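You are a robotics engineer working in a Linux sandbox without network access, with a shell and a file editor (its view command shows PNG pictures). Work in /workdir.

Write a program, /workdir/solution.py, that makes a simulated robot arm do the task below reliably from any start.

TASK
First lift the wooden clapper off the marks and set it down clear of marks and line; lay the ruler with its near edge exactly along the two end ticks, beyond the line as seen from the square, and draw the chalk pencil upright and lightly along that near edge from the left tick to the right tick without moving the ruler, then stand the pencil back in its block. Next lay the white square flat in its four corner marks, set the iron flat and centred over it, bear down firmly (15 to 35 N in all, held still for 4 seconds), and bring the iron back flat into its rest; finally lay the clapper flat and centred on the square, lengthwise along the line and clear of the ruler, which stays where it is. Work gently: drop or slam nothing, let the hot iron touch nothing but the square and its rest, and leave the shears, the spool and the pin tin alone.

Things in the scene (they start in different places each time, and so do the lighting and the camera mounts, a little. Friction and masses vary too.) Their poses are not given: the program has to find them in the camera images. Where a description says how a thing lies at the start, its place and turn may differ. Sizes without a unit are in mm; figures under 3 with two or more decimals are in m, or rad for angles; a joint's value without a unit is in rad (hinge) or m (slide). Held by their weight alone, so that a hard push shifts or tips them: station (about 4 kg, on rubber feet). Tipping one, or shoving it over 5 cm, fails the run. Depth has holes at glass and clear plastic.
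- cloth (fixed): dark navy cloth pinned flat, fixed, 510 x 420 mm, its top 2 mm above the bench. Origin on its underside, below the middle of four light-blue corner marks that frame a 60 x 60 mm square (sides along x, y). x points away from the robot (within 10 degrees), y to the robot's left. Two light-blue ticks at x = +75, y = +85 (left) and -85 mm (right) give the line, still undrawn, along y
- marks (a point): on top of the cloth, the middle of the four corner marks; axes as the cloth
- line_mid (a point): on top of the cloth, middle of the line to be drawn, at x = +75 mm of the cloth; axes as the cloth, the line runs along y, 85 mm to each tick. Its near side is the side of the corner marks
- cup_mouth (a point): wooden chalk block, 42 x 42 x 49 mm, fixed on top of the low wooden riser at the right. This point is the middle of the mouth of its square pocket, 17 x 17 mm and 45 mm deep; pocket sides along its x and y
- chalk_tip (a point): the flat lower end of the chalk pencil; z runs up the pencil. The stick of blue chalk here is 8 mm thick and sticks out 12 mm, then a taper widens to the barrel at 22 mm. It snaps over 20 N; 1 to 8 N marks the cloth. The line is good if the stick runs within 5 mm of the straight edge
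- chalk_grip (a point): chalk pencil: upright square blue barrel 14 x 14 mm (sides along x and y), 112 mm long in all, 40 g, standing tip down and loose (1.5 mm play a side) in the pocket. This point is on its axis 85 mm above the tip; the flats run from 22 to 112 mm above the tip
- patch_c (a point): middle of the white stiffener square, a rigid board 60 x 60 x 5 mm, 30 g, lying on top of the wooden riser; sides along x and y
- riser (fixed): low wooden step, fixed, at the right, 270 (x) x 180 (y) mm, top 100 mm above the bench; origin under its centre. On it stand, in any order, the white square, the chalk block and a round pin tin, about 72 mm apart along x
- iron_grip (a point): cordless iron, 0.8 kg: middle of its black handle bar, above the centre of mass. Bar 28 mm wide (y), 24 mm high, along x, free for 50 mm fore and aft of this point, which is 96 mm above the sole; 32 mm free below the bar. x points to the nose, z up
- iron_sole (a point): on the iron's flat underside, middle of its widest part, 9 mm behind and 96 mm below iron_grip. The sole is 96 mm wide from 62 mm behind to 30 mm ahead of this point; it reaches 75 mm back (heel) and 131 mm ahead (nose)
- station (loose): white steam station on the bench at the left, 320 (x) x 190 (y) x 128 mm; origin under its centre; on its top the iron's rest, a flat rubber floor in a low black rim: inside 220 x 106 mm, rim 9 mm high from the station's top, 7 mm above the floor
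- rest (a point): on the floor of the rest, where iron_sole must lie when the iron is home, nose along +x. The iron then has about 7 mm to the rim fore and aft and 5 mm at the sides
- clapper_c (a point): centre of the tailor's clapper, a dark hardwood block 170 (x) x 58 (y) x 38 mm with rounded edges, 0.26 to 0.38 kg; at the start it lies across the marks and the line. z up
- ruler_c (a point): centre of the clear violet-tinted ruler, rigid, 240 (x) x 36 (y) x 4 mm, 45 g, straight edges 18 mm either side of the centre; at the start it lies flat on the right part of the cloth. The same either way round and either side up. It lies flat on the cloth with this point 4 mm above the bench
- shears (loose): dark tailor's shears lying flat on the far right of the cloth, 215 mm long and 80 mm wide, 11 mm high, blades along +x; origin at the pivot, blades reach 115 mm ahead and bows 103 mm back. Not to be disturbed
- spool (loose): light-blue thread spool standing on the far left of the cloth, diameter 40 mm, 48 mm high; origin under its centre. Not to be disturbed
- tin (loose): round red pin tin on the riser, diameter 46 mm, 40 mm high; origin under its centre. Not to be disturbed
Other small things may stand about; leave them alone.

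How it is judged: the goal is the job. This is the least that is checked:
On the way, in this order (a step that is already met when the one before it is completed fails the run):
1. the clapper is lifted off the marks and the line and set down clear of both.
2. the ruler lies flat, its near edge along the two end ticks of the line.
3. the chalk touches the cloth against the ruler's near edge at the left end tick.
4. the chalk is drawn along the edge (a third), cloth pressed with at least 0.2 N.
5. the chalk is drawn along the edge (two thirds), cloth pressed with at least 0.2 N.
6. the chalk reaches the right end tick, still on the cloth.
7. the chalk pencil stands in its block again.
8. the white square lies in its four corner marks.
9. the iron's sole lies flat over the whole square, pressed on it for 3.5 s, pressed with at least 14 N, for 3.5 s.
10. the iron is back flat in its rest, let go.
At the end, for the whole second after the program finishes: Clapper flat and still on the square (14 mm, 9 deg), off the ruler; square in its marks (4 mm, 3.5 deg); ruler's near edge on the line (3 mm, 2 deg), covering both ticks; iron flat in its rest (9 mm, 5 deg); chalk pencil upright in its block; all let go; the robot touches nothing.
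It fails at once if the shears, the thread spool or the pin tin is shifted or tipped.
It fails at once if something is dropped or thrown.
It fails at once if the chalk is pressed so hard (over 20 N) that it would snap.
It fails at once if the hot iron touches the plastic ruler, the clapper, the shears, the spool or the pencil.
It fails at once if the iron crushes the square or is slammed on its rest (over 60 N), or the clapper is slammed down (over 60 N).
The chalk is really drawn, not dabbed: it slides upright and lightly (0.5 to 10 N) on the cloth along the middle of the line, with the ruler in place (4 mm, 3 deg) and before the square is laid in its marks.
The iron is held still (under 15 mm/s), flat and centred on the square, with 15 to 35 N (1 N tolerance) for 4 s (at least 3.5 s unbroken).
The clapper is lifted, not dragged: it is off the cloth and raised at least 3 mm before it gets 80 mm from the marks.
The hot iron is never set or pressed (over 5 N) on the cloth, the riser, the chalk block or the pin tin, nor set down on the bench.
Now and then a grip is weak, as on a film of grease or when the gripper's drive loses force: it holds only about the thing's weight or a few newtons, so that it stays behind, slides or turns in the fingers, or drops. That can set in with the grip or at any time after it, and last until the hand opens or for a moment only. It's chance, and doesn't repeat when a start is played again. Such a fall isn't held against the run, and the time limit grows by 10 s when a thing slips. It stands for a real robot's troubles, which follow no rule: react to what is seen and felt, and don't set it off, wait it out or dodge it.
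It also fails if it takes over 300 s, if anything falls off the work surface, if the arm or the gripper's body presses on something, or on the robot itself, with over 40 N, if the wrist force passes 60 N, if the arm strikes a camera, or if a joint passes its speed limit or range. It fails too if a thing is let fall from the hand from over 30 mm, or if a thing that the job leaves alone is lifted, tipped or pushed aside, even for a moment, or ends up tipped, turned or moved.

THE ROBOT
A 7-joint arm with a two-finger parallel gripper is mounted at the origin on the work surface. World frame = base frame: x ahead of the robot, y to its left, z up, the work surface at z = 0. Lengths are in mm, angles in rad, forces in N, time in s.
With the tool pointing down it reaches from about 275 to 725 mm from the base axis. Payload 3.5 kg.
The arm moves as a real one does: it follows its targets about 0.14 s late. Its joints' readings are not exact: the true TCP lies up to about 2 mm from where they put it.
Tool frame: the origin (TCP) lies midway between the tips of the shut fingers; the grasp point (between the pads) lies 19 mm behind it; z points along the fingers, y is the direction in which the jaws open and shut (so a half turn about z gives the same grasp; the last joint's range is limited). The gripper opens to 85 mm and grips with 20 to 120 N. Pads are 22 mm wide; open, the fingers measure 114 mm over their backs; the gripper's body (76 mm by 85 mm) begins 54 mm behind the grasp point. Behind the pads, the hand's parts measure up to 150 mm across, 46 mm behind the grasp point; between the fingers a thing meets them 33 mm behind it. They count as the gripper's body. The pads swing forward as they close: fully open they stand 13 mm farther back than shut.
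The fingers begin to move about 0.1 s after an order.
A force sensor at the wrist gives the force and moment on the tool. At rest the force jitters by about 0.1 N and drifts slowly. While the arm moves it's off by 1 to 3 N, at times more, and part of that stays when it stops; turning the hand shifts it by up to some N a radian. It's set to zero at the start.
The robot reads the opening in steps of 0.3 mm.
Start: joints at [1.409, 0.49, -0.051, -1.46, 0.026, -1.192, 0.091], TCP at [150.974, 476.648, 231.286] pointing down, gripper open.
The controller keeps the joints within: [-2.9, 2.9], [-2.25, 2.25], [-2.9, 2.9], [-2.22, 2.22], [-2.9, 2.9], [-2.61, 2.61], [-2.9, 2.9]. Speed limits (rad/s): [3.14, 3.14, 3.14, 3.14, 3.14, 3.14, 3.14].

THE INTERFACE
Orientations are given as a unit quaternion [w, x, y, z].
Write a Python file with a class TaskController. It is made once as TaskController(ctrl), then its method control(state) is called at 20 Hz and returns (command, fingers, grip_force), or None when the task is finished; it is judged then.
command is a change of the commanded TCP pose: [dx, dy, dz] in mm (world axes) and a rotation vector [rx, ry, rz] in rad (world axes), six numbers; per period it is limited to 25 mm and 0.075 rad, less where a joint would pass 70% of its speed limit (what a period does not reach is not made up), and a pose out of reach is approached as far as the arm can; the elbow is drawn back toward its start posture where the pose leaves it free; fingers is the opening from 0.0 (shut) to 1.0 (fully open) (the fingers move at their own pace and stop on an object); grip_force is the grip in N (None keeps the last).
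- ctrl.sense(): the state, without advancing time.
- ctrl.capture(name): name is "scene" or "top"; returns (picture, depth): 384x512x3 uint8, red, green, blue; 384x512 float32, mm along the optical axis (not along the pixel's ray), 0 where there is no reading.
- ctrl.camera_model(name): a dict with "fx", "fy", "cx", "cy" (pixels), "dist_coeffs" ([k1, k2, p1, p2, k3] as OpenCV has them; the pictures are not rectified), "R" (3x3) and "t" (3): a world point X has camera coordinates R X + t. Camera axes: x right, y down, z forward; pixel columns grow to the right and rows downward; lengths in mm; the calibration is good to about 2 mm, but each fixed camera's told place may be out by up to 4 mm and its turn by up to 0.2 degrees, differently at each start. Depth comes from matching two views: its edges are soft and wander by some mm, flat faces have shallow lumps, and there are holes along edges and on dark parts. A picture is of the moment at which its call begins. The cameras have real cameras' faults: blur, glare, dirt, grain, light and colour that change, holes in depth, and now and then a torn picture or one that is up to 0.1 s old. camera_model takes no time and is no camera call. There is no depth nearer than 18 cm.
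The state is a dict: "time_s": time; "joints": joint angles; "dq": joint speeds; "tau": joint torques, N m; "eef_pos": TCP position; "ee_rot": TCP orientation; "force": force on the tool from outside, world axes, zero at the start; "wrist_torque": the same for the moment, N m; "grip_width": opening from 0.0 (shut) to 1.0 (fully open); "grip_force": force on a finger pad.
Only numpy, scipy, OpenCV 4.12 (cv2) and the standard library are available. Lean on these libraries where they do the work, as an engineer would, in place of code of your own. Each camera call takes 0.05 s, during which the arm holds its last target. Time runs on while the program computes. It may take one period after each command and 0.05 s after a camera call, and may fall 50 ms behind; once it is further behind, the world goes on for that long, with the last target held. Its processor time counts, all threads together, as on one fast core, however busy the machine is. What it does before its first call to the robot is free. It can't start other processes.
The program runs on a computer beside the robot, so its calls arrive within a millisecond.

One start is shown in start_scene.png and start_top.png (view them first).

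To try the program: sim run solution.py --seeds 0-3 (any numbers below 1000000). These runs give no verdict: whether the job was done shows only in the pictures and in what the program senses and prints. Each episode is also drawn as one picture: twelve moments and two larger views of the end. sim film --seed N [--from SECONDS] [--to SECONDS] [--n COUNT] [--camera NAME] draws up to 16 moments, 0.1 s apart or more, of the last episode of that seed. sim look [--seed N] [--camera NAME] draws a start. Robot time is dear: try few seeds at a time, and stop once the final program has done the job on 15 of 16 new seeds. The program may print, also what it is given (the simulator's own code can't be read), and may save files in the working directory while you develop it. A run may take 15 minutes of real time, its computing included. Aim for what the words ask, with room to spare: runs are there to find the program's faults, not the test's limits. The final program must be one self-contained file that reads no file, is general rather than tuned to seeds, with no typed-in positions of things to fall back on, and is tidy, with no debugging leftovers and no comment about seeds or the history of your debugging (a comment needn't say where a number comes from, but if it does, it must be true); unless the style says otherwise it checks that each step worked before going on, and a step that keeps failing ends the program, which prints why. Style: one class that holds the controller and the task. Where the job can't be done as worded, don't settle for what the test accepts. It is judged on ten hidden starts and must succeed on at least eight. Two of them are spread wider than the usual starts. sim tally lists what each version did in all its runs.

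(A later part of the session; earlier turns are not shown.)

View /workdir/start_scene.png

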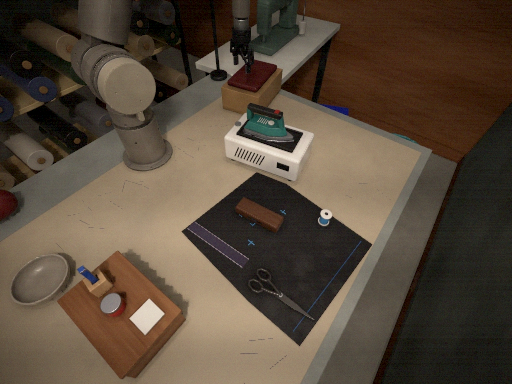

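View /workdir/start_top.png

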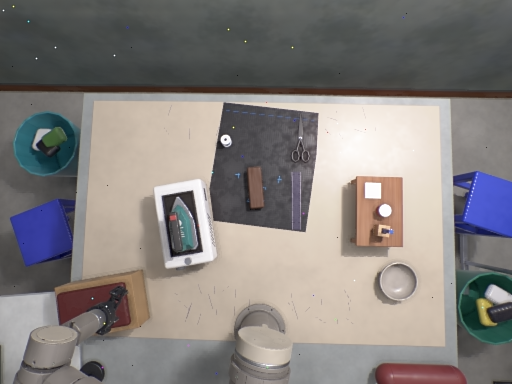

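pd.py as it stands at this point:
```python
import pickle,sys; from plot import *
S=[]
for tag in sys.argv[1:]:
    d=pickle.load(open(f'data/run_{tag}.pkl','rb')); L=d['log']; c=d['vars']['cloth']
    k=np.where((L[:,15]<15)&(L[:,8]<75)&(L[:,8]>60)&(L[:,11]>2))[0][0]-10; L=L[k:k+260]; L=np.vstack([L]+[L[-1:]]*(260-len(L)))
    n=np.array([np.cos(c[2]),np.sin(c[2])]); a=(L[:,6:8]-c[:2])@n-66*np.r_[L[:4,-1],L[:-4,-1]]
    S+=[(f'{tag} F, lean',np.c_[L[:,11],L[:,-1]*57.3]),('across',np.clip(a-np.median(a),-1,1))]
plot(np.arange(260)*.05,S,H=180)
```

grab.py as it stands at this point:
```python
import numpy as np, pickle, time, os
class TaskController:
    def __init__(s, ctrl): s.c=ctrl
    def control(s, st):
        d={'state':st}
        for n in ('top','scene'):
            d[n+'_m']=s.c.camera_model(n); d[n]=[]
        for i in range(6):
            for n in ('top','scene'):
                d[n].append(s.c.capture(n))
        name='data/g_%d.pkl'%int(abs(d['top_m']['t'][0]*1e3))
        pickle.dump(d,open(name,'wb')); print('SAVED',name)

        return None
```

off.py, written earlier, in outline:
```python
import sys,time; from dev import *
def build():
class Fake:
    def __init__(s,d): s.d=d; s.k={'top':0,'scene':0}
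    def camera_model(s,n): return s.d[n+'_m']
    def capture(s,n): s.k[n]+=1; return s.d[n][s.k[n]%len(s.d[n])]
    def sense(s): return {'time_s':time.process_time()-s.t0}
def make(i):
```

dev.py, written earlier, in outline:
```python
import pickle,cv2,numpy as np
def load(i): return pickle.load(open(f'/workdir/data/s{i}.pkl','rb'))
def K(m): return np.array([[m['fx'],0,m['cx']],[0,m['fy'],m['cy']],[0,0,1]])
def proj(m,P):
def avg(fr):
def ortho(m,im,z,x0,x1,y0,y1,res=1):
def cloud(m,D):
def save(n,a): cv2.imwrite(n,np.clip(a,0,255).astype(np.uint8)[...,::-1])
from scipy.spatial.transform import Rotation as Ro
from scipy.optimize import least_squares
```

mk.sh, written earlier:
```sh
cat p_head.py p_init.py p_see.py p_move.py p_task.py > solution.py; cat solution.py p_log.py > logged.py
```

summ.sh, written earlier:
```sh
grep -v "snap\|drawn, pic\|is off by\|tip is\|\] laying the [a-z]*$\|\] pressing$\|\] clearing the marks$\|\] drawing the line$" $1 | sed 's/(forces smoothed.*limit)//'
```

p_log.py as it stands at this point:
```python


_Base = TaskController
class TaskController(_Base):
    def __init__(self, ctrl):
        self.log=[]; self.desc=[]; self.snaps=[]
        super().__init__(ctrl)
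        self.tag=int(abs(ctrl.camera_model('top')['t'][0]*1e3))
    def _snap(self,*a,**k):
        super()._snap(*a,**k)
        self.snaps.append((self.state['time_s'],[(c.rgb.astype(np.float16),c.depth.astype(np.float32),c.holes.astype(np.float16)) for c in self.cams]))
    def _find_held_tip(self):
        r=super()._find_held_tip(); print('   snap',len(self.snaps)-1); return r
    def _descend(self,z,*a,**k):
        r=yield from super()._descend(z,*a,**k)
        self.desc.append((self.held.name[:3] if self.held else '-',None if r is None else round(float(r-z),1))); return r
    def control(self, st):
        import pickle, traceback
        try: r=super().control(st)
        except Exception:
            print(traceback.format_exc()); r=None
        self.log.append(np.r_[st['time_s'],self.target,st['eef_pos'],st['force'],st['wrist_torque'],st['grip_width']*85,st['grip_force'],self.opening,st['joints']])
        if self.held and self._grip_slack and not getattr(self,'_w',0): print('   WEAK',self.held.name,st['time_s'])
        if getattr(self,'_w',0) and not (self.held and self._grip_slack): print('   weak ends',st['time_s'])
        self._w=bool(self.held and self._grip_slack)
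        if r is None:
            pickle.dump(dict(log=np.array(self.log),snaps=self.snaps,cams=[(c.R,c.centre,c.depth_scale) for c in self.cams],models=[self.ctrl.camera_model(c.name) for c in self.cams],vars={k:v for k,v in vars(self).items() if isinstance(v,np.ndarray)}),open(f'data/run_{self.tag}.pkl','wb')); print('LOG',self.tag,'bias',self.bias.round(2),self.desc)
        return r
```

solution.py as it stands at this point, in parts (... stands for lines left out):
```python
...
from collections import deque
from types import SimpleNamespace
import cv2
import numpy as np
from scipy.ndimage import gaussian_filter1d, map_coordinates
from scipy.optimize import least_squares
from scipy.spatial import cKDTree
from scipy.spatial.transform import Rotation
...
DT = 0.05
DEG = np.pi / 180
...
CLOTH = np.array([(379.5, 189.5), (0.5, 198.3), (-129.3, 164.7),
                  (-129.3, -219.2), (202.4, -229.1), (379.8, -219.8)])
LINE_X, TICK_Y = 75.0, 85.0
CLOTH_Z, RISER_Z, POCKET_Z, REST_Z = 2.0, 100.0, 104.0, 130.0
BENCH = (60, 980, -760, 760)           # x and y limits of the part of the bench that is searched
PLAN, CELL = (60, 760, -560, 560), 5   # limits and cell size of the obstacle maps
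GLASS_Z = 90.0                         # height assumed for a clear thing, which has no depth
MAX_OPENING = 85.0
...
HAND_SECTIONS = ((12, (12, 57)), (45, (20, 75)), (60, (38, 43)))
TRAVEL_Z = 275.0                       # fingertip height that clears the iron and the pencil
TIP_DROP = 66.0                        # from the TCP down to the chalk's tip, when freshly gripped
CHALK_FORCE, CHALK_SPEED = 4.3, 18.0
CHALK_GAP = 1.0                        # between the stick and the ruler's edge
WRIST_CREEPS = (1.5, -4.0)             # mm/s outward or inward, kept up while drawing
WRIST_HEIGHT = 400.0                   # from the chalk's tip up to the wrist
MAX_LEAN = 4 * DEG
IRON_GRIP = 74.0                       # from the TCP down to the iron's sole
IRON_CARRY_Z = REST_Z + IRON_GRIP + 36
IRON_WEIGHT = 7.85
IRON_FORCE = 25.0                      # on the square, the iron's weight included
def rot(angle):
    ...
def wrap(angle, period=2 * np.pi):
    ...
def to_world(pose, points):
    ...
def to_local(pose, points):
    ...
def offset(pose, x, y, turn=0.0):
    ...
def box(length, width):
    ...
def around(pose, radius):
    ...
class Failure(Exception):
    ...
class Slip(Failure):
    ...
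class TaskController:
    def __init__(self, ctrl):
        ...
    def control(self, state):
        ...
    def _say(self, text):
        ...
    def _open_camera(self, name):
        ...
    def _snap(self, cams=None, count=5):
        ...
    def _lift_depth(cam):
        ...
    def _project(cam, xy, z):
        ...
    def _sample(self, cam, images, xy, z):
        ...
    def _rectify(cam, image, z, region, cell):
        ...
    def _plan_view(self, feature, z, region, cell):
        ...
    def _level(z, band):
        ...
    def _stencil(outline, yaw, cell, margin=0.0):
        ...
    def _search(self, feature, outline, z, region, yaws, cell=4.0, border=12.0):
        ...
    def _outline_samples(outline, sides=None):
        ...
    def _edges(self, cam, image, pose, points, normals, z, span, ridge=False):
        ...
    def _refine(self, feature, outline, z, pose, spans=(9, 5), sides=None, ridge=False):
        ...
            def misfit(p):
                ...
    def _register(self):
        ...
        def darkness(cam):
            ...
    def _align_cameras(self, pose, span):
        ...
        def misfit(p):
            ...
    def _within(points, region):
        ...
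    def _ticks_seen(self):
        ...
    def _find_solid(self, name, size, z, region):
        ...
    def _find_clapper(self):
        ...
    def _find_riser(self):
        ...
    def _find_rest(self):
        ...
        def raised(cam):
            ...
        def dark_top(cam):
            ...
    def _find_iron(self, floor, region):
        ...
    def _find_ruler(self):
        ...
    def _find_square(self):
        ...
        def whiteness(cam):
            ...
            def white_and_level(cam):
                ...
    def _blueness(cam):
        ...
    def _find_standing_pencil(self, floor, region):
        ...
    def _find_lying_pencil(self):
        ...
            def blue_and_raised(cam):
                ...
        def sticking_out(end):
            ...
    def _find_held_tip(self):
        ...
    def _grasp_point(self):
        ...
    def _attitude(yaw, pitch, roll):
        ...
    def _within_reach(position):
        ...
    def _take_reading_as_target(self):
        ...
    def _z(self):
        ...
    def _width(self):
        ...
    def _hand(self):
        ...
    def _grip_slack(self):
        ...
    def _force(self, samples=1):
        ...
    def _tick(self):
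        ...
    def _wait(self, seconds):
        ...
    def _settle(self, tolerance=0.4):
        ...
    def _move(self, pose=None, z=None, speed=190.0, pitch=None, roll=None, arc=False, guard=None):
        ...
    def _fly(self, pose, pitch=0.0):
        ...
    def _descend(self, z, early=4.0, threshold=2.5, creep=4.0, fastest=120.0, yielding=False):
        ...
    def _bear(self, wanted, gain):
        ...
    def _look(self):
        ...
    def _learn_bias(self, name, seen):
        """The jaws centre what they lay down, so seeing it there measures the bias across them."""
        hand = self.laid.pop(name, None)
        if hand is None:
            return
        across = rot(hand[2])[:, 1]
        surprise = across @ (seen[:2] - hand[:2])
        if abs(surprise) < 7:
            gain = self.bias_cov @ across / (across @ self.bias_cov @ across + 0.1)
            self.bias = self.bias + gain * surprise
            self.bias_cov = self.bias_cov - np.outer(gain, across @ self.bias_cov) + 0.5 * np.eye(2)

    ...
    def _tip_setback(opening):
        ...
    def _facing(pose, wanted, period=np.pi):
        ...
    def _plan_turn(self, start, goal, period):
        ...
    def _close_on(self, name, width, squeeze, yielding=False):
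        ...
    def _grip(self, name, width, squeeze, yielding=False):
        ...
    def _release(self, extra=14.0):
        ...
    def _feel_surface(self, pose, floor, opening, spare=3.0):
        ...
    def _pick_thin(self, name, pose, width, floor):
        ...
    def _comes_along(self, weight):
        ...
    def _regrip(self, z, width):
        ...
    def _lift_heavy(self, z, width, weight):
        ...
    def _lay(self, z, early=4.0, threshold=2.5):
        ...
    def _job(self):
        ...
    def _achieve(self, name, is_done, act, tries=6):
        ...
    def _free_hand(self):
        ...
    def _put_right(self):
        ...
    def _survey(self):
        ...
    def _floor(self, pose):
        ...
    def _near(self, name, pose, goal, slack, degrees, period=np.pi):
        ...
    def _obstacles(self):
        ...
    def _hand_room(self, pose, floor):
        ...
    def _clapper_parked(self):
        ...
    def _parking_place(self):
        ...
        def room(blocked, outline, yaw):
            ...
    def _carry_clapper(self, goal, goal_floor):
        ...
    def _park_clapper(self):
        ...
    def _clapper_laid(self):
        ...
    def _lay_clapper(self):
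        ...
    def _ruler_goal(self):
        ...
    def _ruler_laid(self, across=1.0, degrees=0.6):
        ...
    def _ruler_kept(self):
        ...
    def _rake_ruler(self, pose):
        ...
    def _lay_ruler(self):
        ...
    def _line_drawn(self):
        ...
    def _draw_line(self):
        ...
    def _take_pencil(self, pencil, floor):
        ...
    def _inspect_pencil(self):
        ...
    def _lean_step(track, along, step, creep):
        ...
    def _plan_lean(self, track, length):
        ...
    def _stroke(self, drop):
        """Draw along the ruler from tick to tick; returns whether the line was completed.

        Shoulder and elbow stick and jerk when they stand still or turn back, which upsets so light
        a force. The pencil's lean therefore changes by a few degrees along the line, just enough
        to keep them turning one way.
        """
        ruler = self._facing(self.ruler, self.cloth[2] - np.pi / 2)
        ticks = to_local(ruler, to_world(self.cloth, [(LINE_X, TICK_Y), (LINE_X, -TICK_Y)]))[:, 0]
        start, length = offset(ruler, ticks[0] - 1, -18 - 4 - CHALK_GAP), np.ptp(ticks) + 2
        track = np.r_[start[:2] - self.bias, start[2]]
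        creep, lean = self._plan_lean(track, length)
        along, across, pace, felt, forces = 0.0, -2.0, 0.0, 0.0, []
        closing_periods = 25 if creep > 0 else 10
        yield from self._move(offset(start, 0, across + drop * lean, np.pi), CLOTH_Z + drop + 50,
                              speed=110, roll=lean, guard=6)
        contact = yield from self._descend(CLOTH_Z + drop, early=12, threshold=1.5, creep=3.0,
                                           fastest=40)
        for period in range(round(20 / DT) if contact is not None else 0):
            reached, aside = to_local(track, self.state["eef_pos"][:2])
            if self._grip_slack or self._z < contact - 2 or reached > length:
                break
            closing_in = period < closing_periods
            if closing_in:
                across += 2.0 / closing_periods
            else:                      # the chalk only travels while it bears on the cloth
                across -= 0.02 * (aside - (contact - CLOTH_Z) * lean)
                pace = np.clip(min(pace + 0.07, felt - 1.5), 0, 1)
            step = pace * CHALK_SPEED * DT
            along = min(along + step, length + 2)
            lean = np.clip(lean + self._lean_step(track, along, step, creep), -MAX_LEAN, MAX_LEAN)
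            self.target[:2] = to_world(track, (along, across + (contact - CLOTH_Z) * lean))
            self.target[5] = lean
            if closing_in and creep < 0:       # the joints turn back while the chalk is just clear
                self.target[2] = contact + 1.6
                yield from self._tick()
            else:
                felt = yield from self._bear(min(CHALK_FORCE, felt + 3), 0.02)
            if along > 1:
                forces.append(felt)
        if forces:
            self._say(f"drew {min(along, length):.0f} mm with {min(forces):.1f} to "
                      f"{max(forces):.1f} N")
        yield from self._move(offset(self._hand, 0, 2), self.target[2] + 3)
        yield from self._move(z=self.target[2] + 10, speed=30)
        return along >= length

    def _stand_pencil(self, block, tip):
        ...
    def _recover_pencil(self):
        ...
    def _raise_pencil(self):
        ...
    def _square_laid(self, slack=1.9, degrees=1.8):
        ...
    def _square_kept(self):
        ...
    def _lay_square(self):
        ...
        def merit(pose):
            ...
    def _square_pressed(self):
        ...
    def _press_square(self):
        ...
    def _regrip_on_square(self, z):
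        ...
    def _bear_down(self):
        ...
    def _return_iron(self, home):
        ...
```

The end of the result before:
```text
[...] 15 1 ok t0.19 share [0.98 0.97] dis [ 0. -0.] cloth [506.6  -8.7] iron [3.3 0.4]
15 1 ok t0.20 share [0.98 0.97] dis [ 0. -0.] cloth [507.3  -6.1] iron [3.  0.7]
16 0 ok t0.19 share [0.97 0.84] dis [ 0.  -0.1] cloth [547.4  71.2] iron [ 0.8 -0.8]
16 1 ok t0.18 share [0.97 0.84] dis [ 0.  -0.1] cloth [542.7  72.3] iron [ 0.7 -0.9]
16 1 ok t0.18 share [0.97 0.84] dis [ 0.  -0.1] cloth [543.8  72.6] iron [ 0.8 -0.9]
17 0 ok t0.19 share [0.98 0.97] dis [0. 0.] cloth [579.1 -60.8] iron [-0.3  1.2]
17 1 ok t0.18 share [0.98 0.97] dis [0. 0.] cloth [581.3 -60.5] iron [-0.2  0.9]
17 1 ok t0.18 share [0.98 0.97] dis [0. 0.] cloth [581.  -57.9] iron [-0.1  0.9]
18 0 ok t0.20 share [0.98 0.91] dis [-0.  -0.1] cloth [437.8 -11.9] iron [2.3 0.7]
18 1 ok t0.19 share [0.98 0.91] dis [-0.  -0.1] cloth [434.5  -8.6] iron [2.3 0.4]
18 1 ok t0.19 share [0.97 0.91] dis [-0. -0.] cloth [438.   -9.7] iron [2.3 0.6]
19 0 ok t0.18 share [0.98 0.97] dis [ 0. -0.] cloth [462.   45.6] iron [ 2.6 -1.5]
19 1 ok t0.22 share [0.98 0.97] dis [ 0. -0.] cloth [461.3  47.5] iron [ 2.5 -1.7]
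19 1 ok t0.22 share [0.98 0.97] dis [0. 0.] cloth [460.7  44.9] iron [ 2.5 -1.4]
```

```bash
cd /workdir && rm data/run_*.pkl; sed -i 's/if abs(surprise) < 7:/if abs(surprise) < 10:/' p_*.py && sed -i 's/snaps=self.snaps,/snaps=self.snaps[:3]+self.snaps[3:][-7:],/' p_log.py && sh mk.sh && cat > p_stop.py <<'E'

_B3=TaskController
class TaskController(_B3):
    def _stroke(self,drop):
        yield from super()._stroke(drop)
        raise Failure('test ends')
E
cat logged.py p_stop.py > exp.py; sim run exp.py --seeds 102,105,107 > /tmp/o2; sh summ.sh /tmp/o2; sim run logged.py --seeds 103 | grep -v snap; python3 pd.py 13185 25761 3807 18788
```

View /tmp/p.png

```text
seed 102: ran (78.41 s, 1.56 s of it while the program computed)
  peaks : {'wrist_N': 13.49, 'joint_speed': 0.37}
  printed:
    [ 31.0 s] the grip on the ruler is slack
    [ 76.5 s] drew 172 mm with 2.6 to 5.2 N
    [ 77.1 s] giving up: test ends
    LOG 13185 bias [-0.97  0.06] [('cla', 0.1), ('-', 0.4), ('rul', 1.0), ('pen', 1.7)]
seed 105: ran (75.54 s, 1.54 s of it while the program computed)
  peaks : {'wrist_N': 12.65, 'joint_speed': 0.45}
  printed:
    [ 73.6 s] drew 172 mm with 2.9 to 5.0 N
    [ 74.2 s] giving up: test ends
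    LOG 25761 bias [0.22 0.  ] [('cla', 0.1), ('-', 0.4), ('rul', 0.8), ('pen', 1.9)]
seed 107: ran (76.0 s, 1.55 s of it while the program computed)
  peaks : {'wrist_N': 9.66, 'joint_speed': 0.33}
  printed:
    [ 74.0 s] drew 172 mm with 3.6 to 5.2 N
    [ 74.7 s] giving up: test ends
    LOG 3807 bias [0.45 0.03] [('cla', 0.4), ('-', 0.3), ('rul', 0.8), ('pen', 1.4)]
3 run
seed 103: ran (207.18 s, 3.38 s of it while the program computed)
  peaks (forces smoothed over 0.04 s; joint_speed as a share of its limit): {'wrist_N': 22.98, 'joint_speed': 0.43}
  printed:
    [  1.8 s] clearing the marks
    [ 22.9 s] laying the ruler
    [ 36.7 s] laying the ruler
    [ 59.2 s] the ruler is off by 2.3, 2.4 mm and -0.0 deg
    [ 59.2 s] laying the ruler
    [ 76.6 s] the ruler is off by 0.2, 0.1 mm and 0.0 deg
    [ 76.6 s] the pencil is off by 0.2, 0.1 mm and 0.0 deg
    [ 76.6 s] drawing the line
    [ 76.6 s] the ruler is off by 0.2, 0.1 mm and 0.0 deg
    [ 88.0 s] the chalk's tip is 0.3 mm ahead and 67.8 mm down
    [107.1 s] drew 172 mm with 3.6 to 5.3 N
    [111.6 s] the chalk's tip is 0.3 mm ahead and 66.4 mm down
    [128.8 s] the ruler is off by 0.1, 0.1 mm and 0.0 deg
    [130.2 s] the pencil is off by 0.6, -0.0 mm and 0.0 deg
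    [130.2 s] laying the square
    [150.6 s] the square is off by 1.0, -0.5 mm and -0.2 deg
    [150.6 s] the iron is off by -2.0, 1.0 mm and 0.8 deg
    [150.6 s] pressing
    [150.6 s] the ruler is off by -0.2, 0.1 mm and 0.0 deg
    [150.6 s] the square is off by 1.0, -0.5 mm and -0.2 deg
    [170.4 s] pressed for 4.2 s with 19.6 to 30.1 N
    [187.6 s] the iron is off by -2.1, 0.9 mm and 0.4 deg
    [187.6 s] laying the clapper
    [187.6 s] the ruler is off by -0.0, 0.1 mm and 0.0 deg
    [187.6 s] the square is off by 1.0, -0.6 mm and -0.2 deg
    [205.6 s] the clapper is off by -2.7, -1.5 mm and 0.1 deg
    [205.6 s] the ruler is off by 0.0, 0.1 mm and 0.0 deg
    [205.6 s] done
    LOG 18788 bias [-2.75 -0.96] [('cla', 0.0), ('-', 0.7), ('-', 0.8), ('rul', 0.7), ('-', 1.0), ('rul', 0.2), ('pen', -2.3), ('pen', -0.3), ('-', 0.8), ('squ', 0.4), ('iro', 0.4), ('iro', 0.6), ('cla', 0.8)]
seed 103 drawn, picture: /workdir/pics/film_79_103.png
1 run
```

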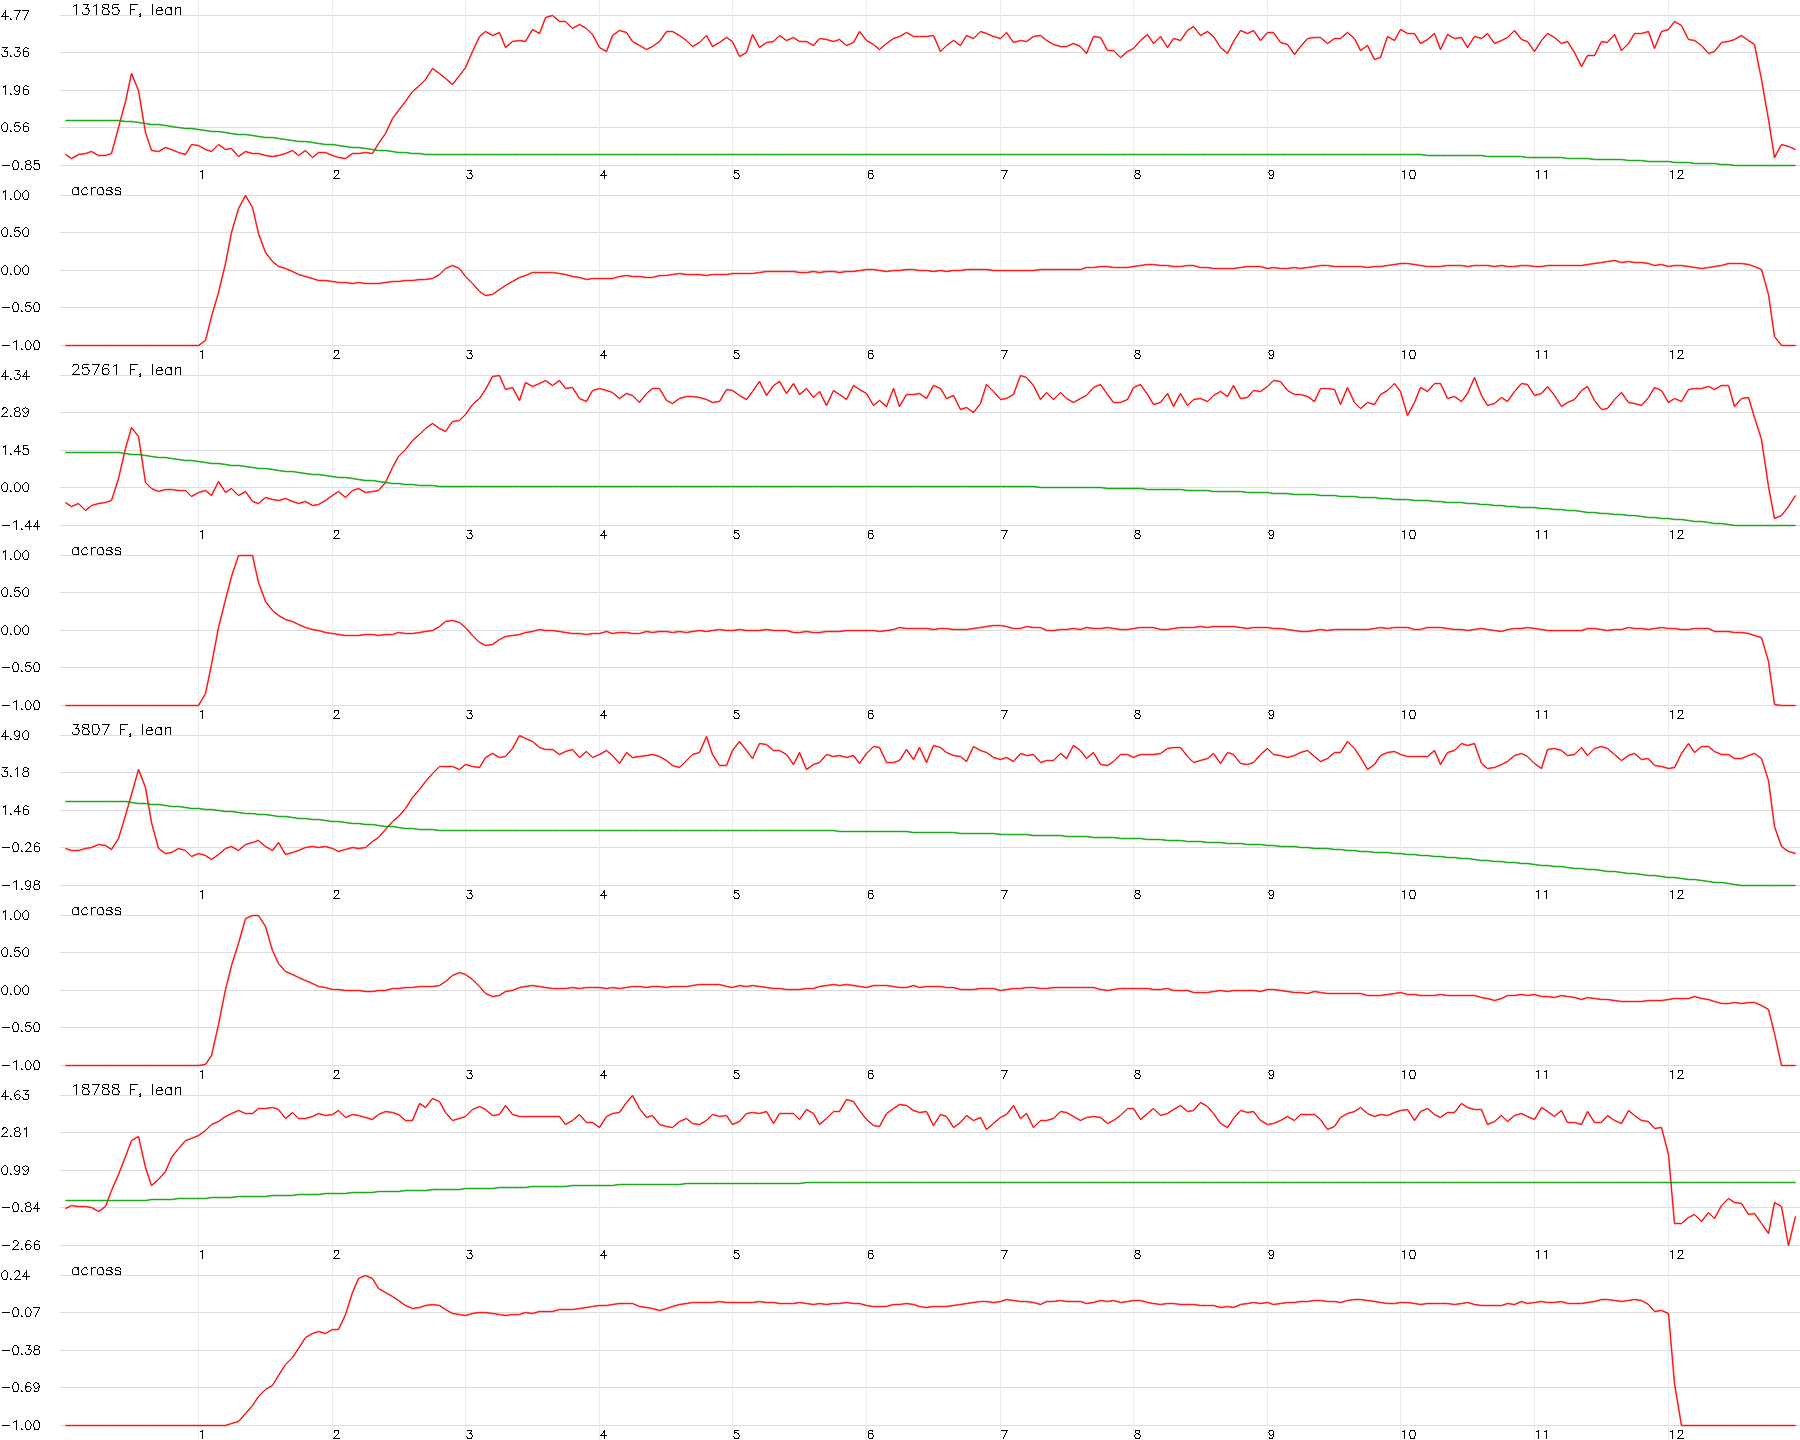

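```bash
cd /workdir && python3 - <<'E'
s=open('p_task.py').read()
def sub(a,b):
    global s; assert s.count(a)==1,a; s=s.replace(a,b)
sub("closing_periods = 25 if creep > 0 else 10","closing_periods, closing_step = (25, 0.08) if creep > 0 else (10, 0.15)")
sub("across += 2.0 / closing_periods","across += closing_step")
open('p_task.py','w').write(s)
E
sh mk.sh; awk 'length>100' solution.py; sim run solution.py --seeds 200-207 > data/final_b.txt; sh summ.sh data/final_b.txt; cat > last.py <<'E'
import sys,re
for blk in re.split(r'(?m)^(?=seed \d+:)',open(sys.argv[1]).read())[1:]:
    out=[blk.split(':')[0]]
    for n in ('ruler','square','pencil','iron','clapper'):
        m=re.findall(rf'the {n} is off by (\S+), (\S+) mm and (\S+) deg',blk); out.append(f"{n} {' '.join(m[-1])}" if m else n+' -')
    out.append('acts '+' '.join(f"{k.split()[-1][:3]}{len(re.findall(r'] '+k+'$',blk,re.M))}" for k in ('clearing the marks','laying the ruler','drawing the line','laying the square','pressing','laying the clapper')))
    print(' | '.join(out))
E
python3 last.py data/final_b.txt
```

```text
seed 200: ran (209.22 s, 3.22 s of it while the program computed)
  peaks : {'wrist_N': 23.69, 'joint_speed': 0.55}
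  printed:
    [ 91.1 s] drew 172 mm with 3.2 to 5.3 N
    [171.4 s] pressed for 4.2 s with 19.1 to 30.5 N
    [207.6 s] done
seed 201: ran (181.7 s, 2.95 s of it while the program computed)
  peaks : {'wrist_N': 22.52, 'joint_speed': 0.54}
  printed:
    [ 32.9 s] the grip on the ruler is slack
    [ 77.7 s] drew 172 mm with 3.1 to 5.3 N
    [141.8 s] pressed for 4.2 s with 19.5 to 23.6 N
    [180.1 s] done
seed 202: ran (193.05 s, 3.15 s of it while the program computed)
  peaks : {'wrist_N': 23.23, 'joint_speed': 0.56}
  printed:
    [ 89.4 s] drew 172 mm with 2.9 to 5.3 N
    [153.8 s] pressed for 4.2 s with 19.7 to 29.5 N
    [191.5 s] done
seed 203: ran (22.46 s, 2.36 s of it while the program computed)
  peaks : {'wrist_N': 1.37, 'joint_speed': 0.21}
  printed:
    [  1.8 s] surveying the bench: the pencil was not found in its block
    [  5.9 s] surveying the bench: the pencil was not found in its block
    [  8.5 s] surveying the bench: the pencil was not found in its block
    [ 11.1 s] surveying the bench: the pencil was not found in its block
    [ 13.8 s] surveying the bench: the pencil was not found in its block
    [ 16.4 s] surveying the bench: the pencil was not found in its block
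    [ 19.0 s] surveying the bench: the pencil was not found in its block
    [ 21.2 s] giving up: surveying the bench keeps failing: the pencil was not found in its block
seed 204: ran (195.45 s, 2.95 s of it while the program computed)
  peaks : {'wrist_N': 21.77, 'joint_speed': 0.55}
  printed:
    [ 75.5 s] drew 172 mm with 3.2 to 5.5 N
    [154.0 s] pressed for 4.2 s with 19.1 to 28.8 N
    [193.8 s] done
seed 205: ran (180.96 s, 2.91 s of it while the program computed)
  peaks : {'wrist_N': 24.69, 'joint_speed': 0.49}
  printed:
    [  9.3 s] the grip on the clapper is slack
    [ 78.5 s] drew 172 mm with 3.4 to 5.1 N
    [142.6 s] pressed for 4.2 s with 19.0 to 30.3 N
    [179.3 s] done
seed 206: ran (203.6 s, 3.15 s of it while the program computed)
  peaks : {'wrist_N': 24.01, 'joint_speed': 0.56}
  printed:
    [ 91.0 s] drew 172 mm with 3.2 to 5.5 N
    [164.3 s] pressed for 4.2 s with 19.5 to 30.0 N
    [202.0 s] done
seed 207: ran (193.91 s, 3.11 s of it while the program computed)
  peaks : {'wrist_N': 22.56, 'joint_speed': 0.54}
  printed:
    [ 90.4 s] drew 172 mm with 3.2 to 5.3 N
    [155.7 s] pressed for 4.2 s with 19.3 to 29.3 N
    [192.3 s] done
8 run
seed 200 | ruler -1.0 -0.0 -0.0 | square -0.1 0.2 0.5 | pencil 0.1 -0.4 0.0 | iron -1.6 -0.1 -1.6 | clapper -1.0 0.1 0.6 | acts mar1 rul2 lin1 squ2 pre1 cla1
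seed 201 | ruler -1.4 -0.3 -0.2 | square 0.5 -1.2 0.0 | pencil -0.1 -0.1 0.0 | iron -1.3 -4.4 -1.2 | clapper -4.6 -2.2 -1.7 | acts mar1 rul1 lin1 squ1 pre1 cla1
seed 202 | ruler -1.4 0.1 -0.0 | square -0.7 -0.9 0.4 | pencil 0.7 -0.2 0.0 | iron 0.8 -0.9 -0.3 | clapper -3.0 -0.2 -0.6 | acts mar1 rul2 lin1 squ1 pre1 cla1
seed 203 | ruler - | square - | pencil - | iron - | clapper - | acts mar0 rul0 lin0 squ0 pre0 cla0
seed 204 | ruler -2.2 -0.4 -0.2 | square 0.0 0.2 -1.0 | pencil 0.0 0.0 0.0 | iron -1.0 -3.8 -0.4 | clapper -2.2 -0.9 1.2 | acts mar1 rul1 lin1 squ2 pre1 cla1
seed 205 | ruler 1.4 0.8 0.0 | square -0.1 -0.9 -0.1 | pencil -0.4 -0.4 0.0 | iron -0.1 -0.3 0.7 | clapper -2.9 -0.5 1.1 | acts mar1 rul1 lin1 squ1 pre1 cla1
seed 206 | ruler 0.3 -0.1 -0.0 | square 1.4 -1.9 -0.3 | pencil -0.3 -0.4 0.0 | iron 2.9 -3.3 0.8 | clapper -3.7 -2.6 0.5 | acts mar1 rul2 lin1 squ1 pre1 cla1
seed 207 | ruler 1.0 -0.1 0.0 | square 0.8 -1.3 -0.1 | pencil 0.3 -0.3 0.0 | iron -0.4 -2.0 0.2 | clapper -0.1 -0.0 -0.7 | acts mar1 rul2 lin1 squ1 pre1 cla1
```

```bash
cd /workdir && f=$(sim run grab.py --seeds 203 | grep -o 'data/g_.*pkl'); mv $f data/s203.pkl; cat > chk4.py <<'E'
from off import *
rows=[]
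for i in map(int,sys.argv[1:]):
    c=make(i); c.riser=c._find_riser(); print(i,c.riser,c._find_standing_pencil(104,around(c.riser,150))); row=[]
    for cam in c.cams:
        u,v=c._project(cam,c.riser[:2],150).astype(int); sl=np.s_[max(v-50,0):max(v-50,0)+100,u-50:u+50]
        b=c._blueness(cam); hi=(abs(cam.height-199)<30)&c._within(cam.points,around(c.riser,150))
        print(cam.name,'high',hi.sum(),'blue',(hi&(b>4)).sum(),'rgb',cam.rgb[hi].mean(0).round(),'max',b[hi].max(initial=0))
        for im in (cam.rgb,np.dstack([b*10]*3),np.dstack([(cam.height-80)*1.6]*3)): row.append(cv2.resize(im[sl],(300,300),interpolation=cv2.INTER_NEAREST))
    rows.append(np.hstack(row))
save('/tmp/a.png',np.vstack(rows))
E
python3 chk4.py 203 103 3
```

View /tmp/a.png

```text
203 [ 5.04883745e+02 -2.90774239e+02 -7.42698877e-02] None
top high 32 blue 27 rgb [124. 120. 156.] max 77.33333
scene high 94 blue 21 rgb [231. 218. 211.] max 14.333328
103 [ 5.70022714e+02 -3.30889430e+02  4.59482975e-02] [ 6.40123580e+02 -3.13481378e+02  4.59482975e-02]
top high 33 blue 28 rgb [147. 147. 192.] max 79.0
scene high 91 blue 29 rgb [152. 138. 151.] max 68.33333
3 [ 4.18439684e+02 -4.41181550e+02 -2.47808947e-03] [ 4.89475434e+02 -4.36548820e+02 -2.47808947e-03]
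top high 33 blue 33 rgb [ 97.  98. 143.] max 66.666664
scene high 107 blue 100 rgb [ 82.  90. 137.] max 84.333336
```

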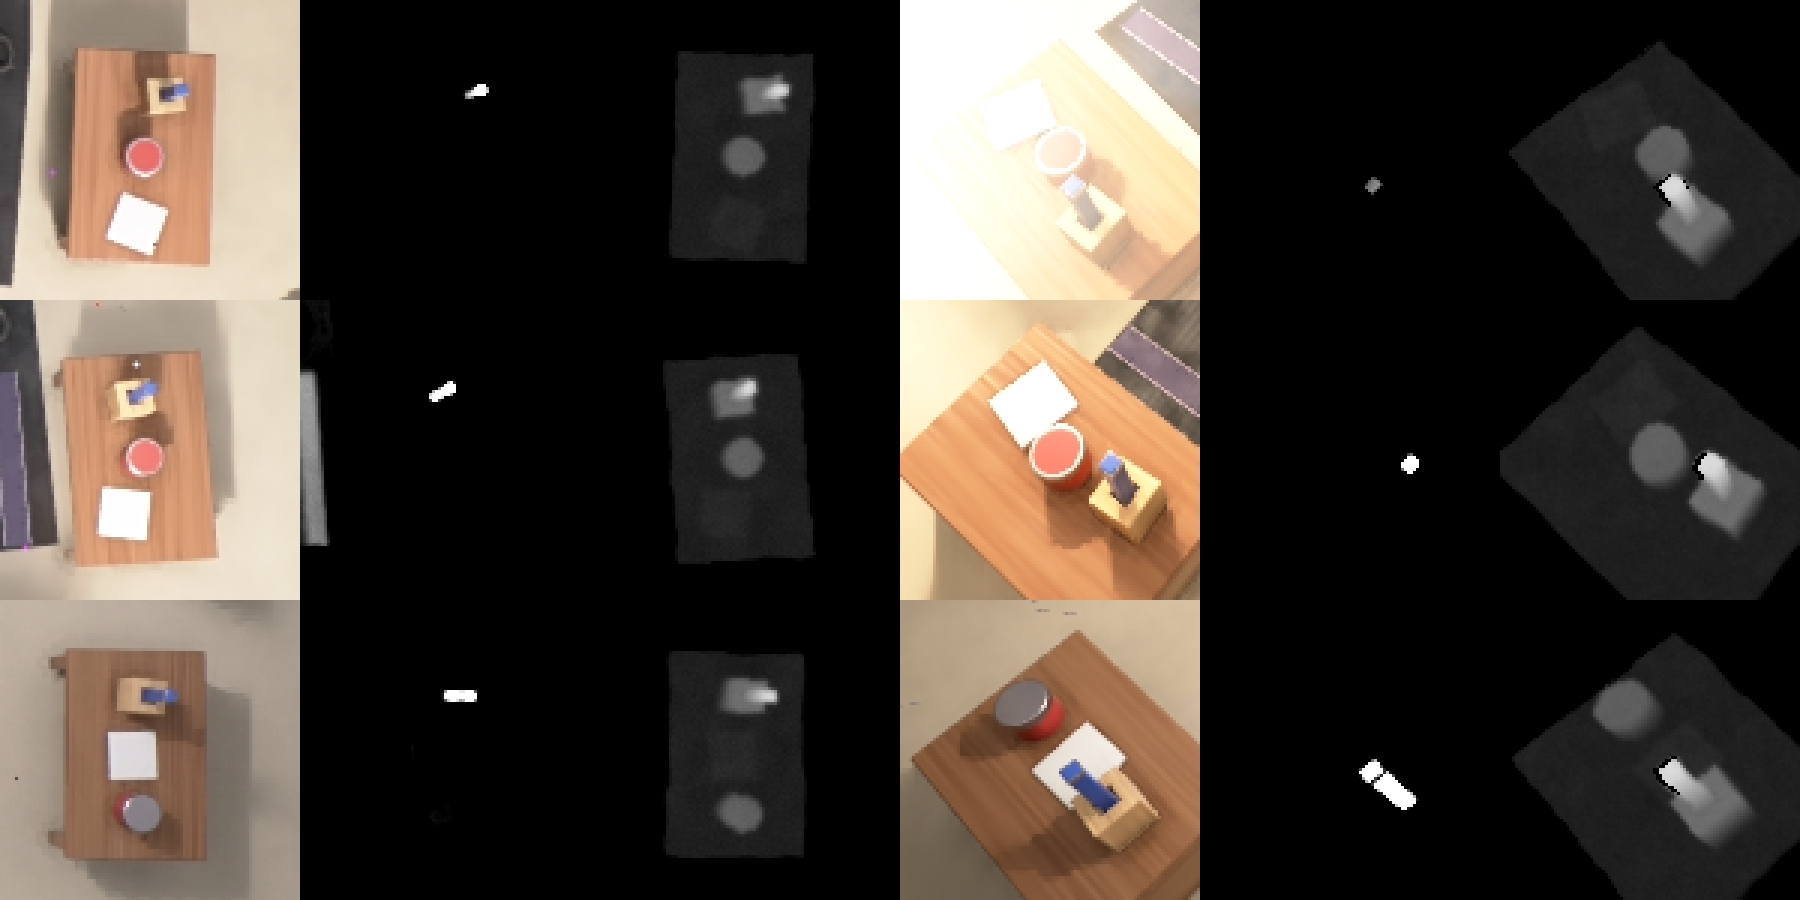

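```bash
cd /workdir && cat > chk5.py <<'E'
from off import *
def bearing_off(c,axis,cam,img,zs):
    across=np.arange(-16,16.1,1.); b=axis-cam.centre[:2]; n=rot(np.pi/2)@b/np.linalg.norm(b)
    p=np.mean([c._sample(cam,[img],axis+across[:,None]*n,z)[0] for z in zs],0)
    w=np.clip(p-.25*p.max(),0,.5*p.max()); return np.average(across,weights=w),p.max()
R=[]
for i in list(range(20))+[103]:
    c=make(i); c.riser=c._find_riser(); a=c._find_standing_pencil(104,around(c.riser,150))[:2]; r=[]
    for cam in c.cams:
        zs=104+np.arange(60,113,5)
        r+=[bearing_off(c,a,cam,np.clip((cam.height-104-50)/25,0,1),zs)[0],bearing_off(c,a,cam,c._blueness(cam),zs)[1]]
    R.append(r); print(i,np.round(r,1))
print(np.mean(R,0),np.std(R,0))
E
python3 chk5.py; python3 - <<'E'
import sys; sys.path.insert(0,'/workdir')
from dev import *
d=load(203); save('/tmp/a.png',np.hstack([d['scene'][0][0],d['top'][0][0]]))
E
```

View /tmp/a.png

```text
0 [-0.6 64.2  0.8 31.8]
1 [ 1.4 71.4  0.4 24. ]
2 [-0.9 47.7  0.4 36.9]
3 [ 0.1 55.7  0.5 55.8]
4 [ 2.1 41.7  0.3 25.5]
5 [ 2.1 79.7  0.3 28.3]
6 [-1.8 55.8 -0.1 20.2]
7 [-0.4 52.2  0.2 41.4]
8 [-0.4 31.5 -0.3 32.1]
9 [ 0.1 54.4  0.5 27.1]
10 [ 0.7 70.2  0.2 30.4]
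11 [-0.3 27.  -0.3 17. ]
12 [ 0.5 38.  -0.6 49.4]
13 [-1.5 43.2  0.7 48.9]
14 [-0.8 43.3 -0.5 48. ]
15 [ 0.9 33.2  0.  37.4]
16 [ 1.3 39.1 -1.4 32.9]
17 [ 0.1 60.   0.2 27.3]
18 [ 0.6 54.6 -0.2 11.2]
19 [-1.4 27.1 -0.1 46.4]
103 [ 0.2 64.8 -0.6 20.8]
[9.26047191e-02 5.02206742e+01 1.70368133e-02 3.29926280e+01] [ 1.07103531 14.61364634  0.51016739 11.61240642]
```

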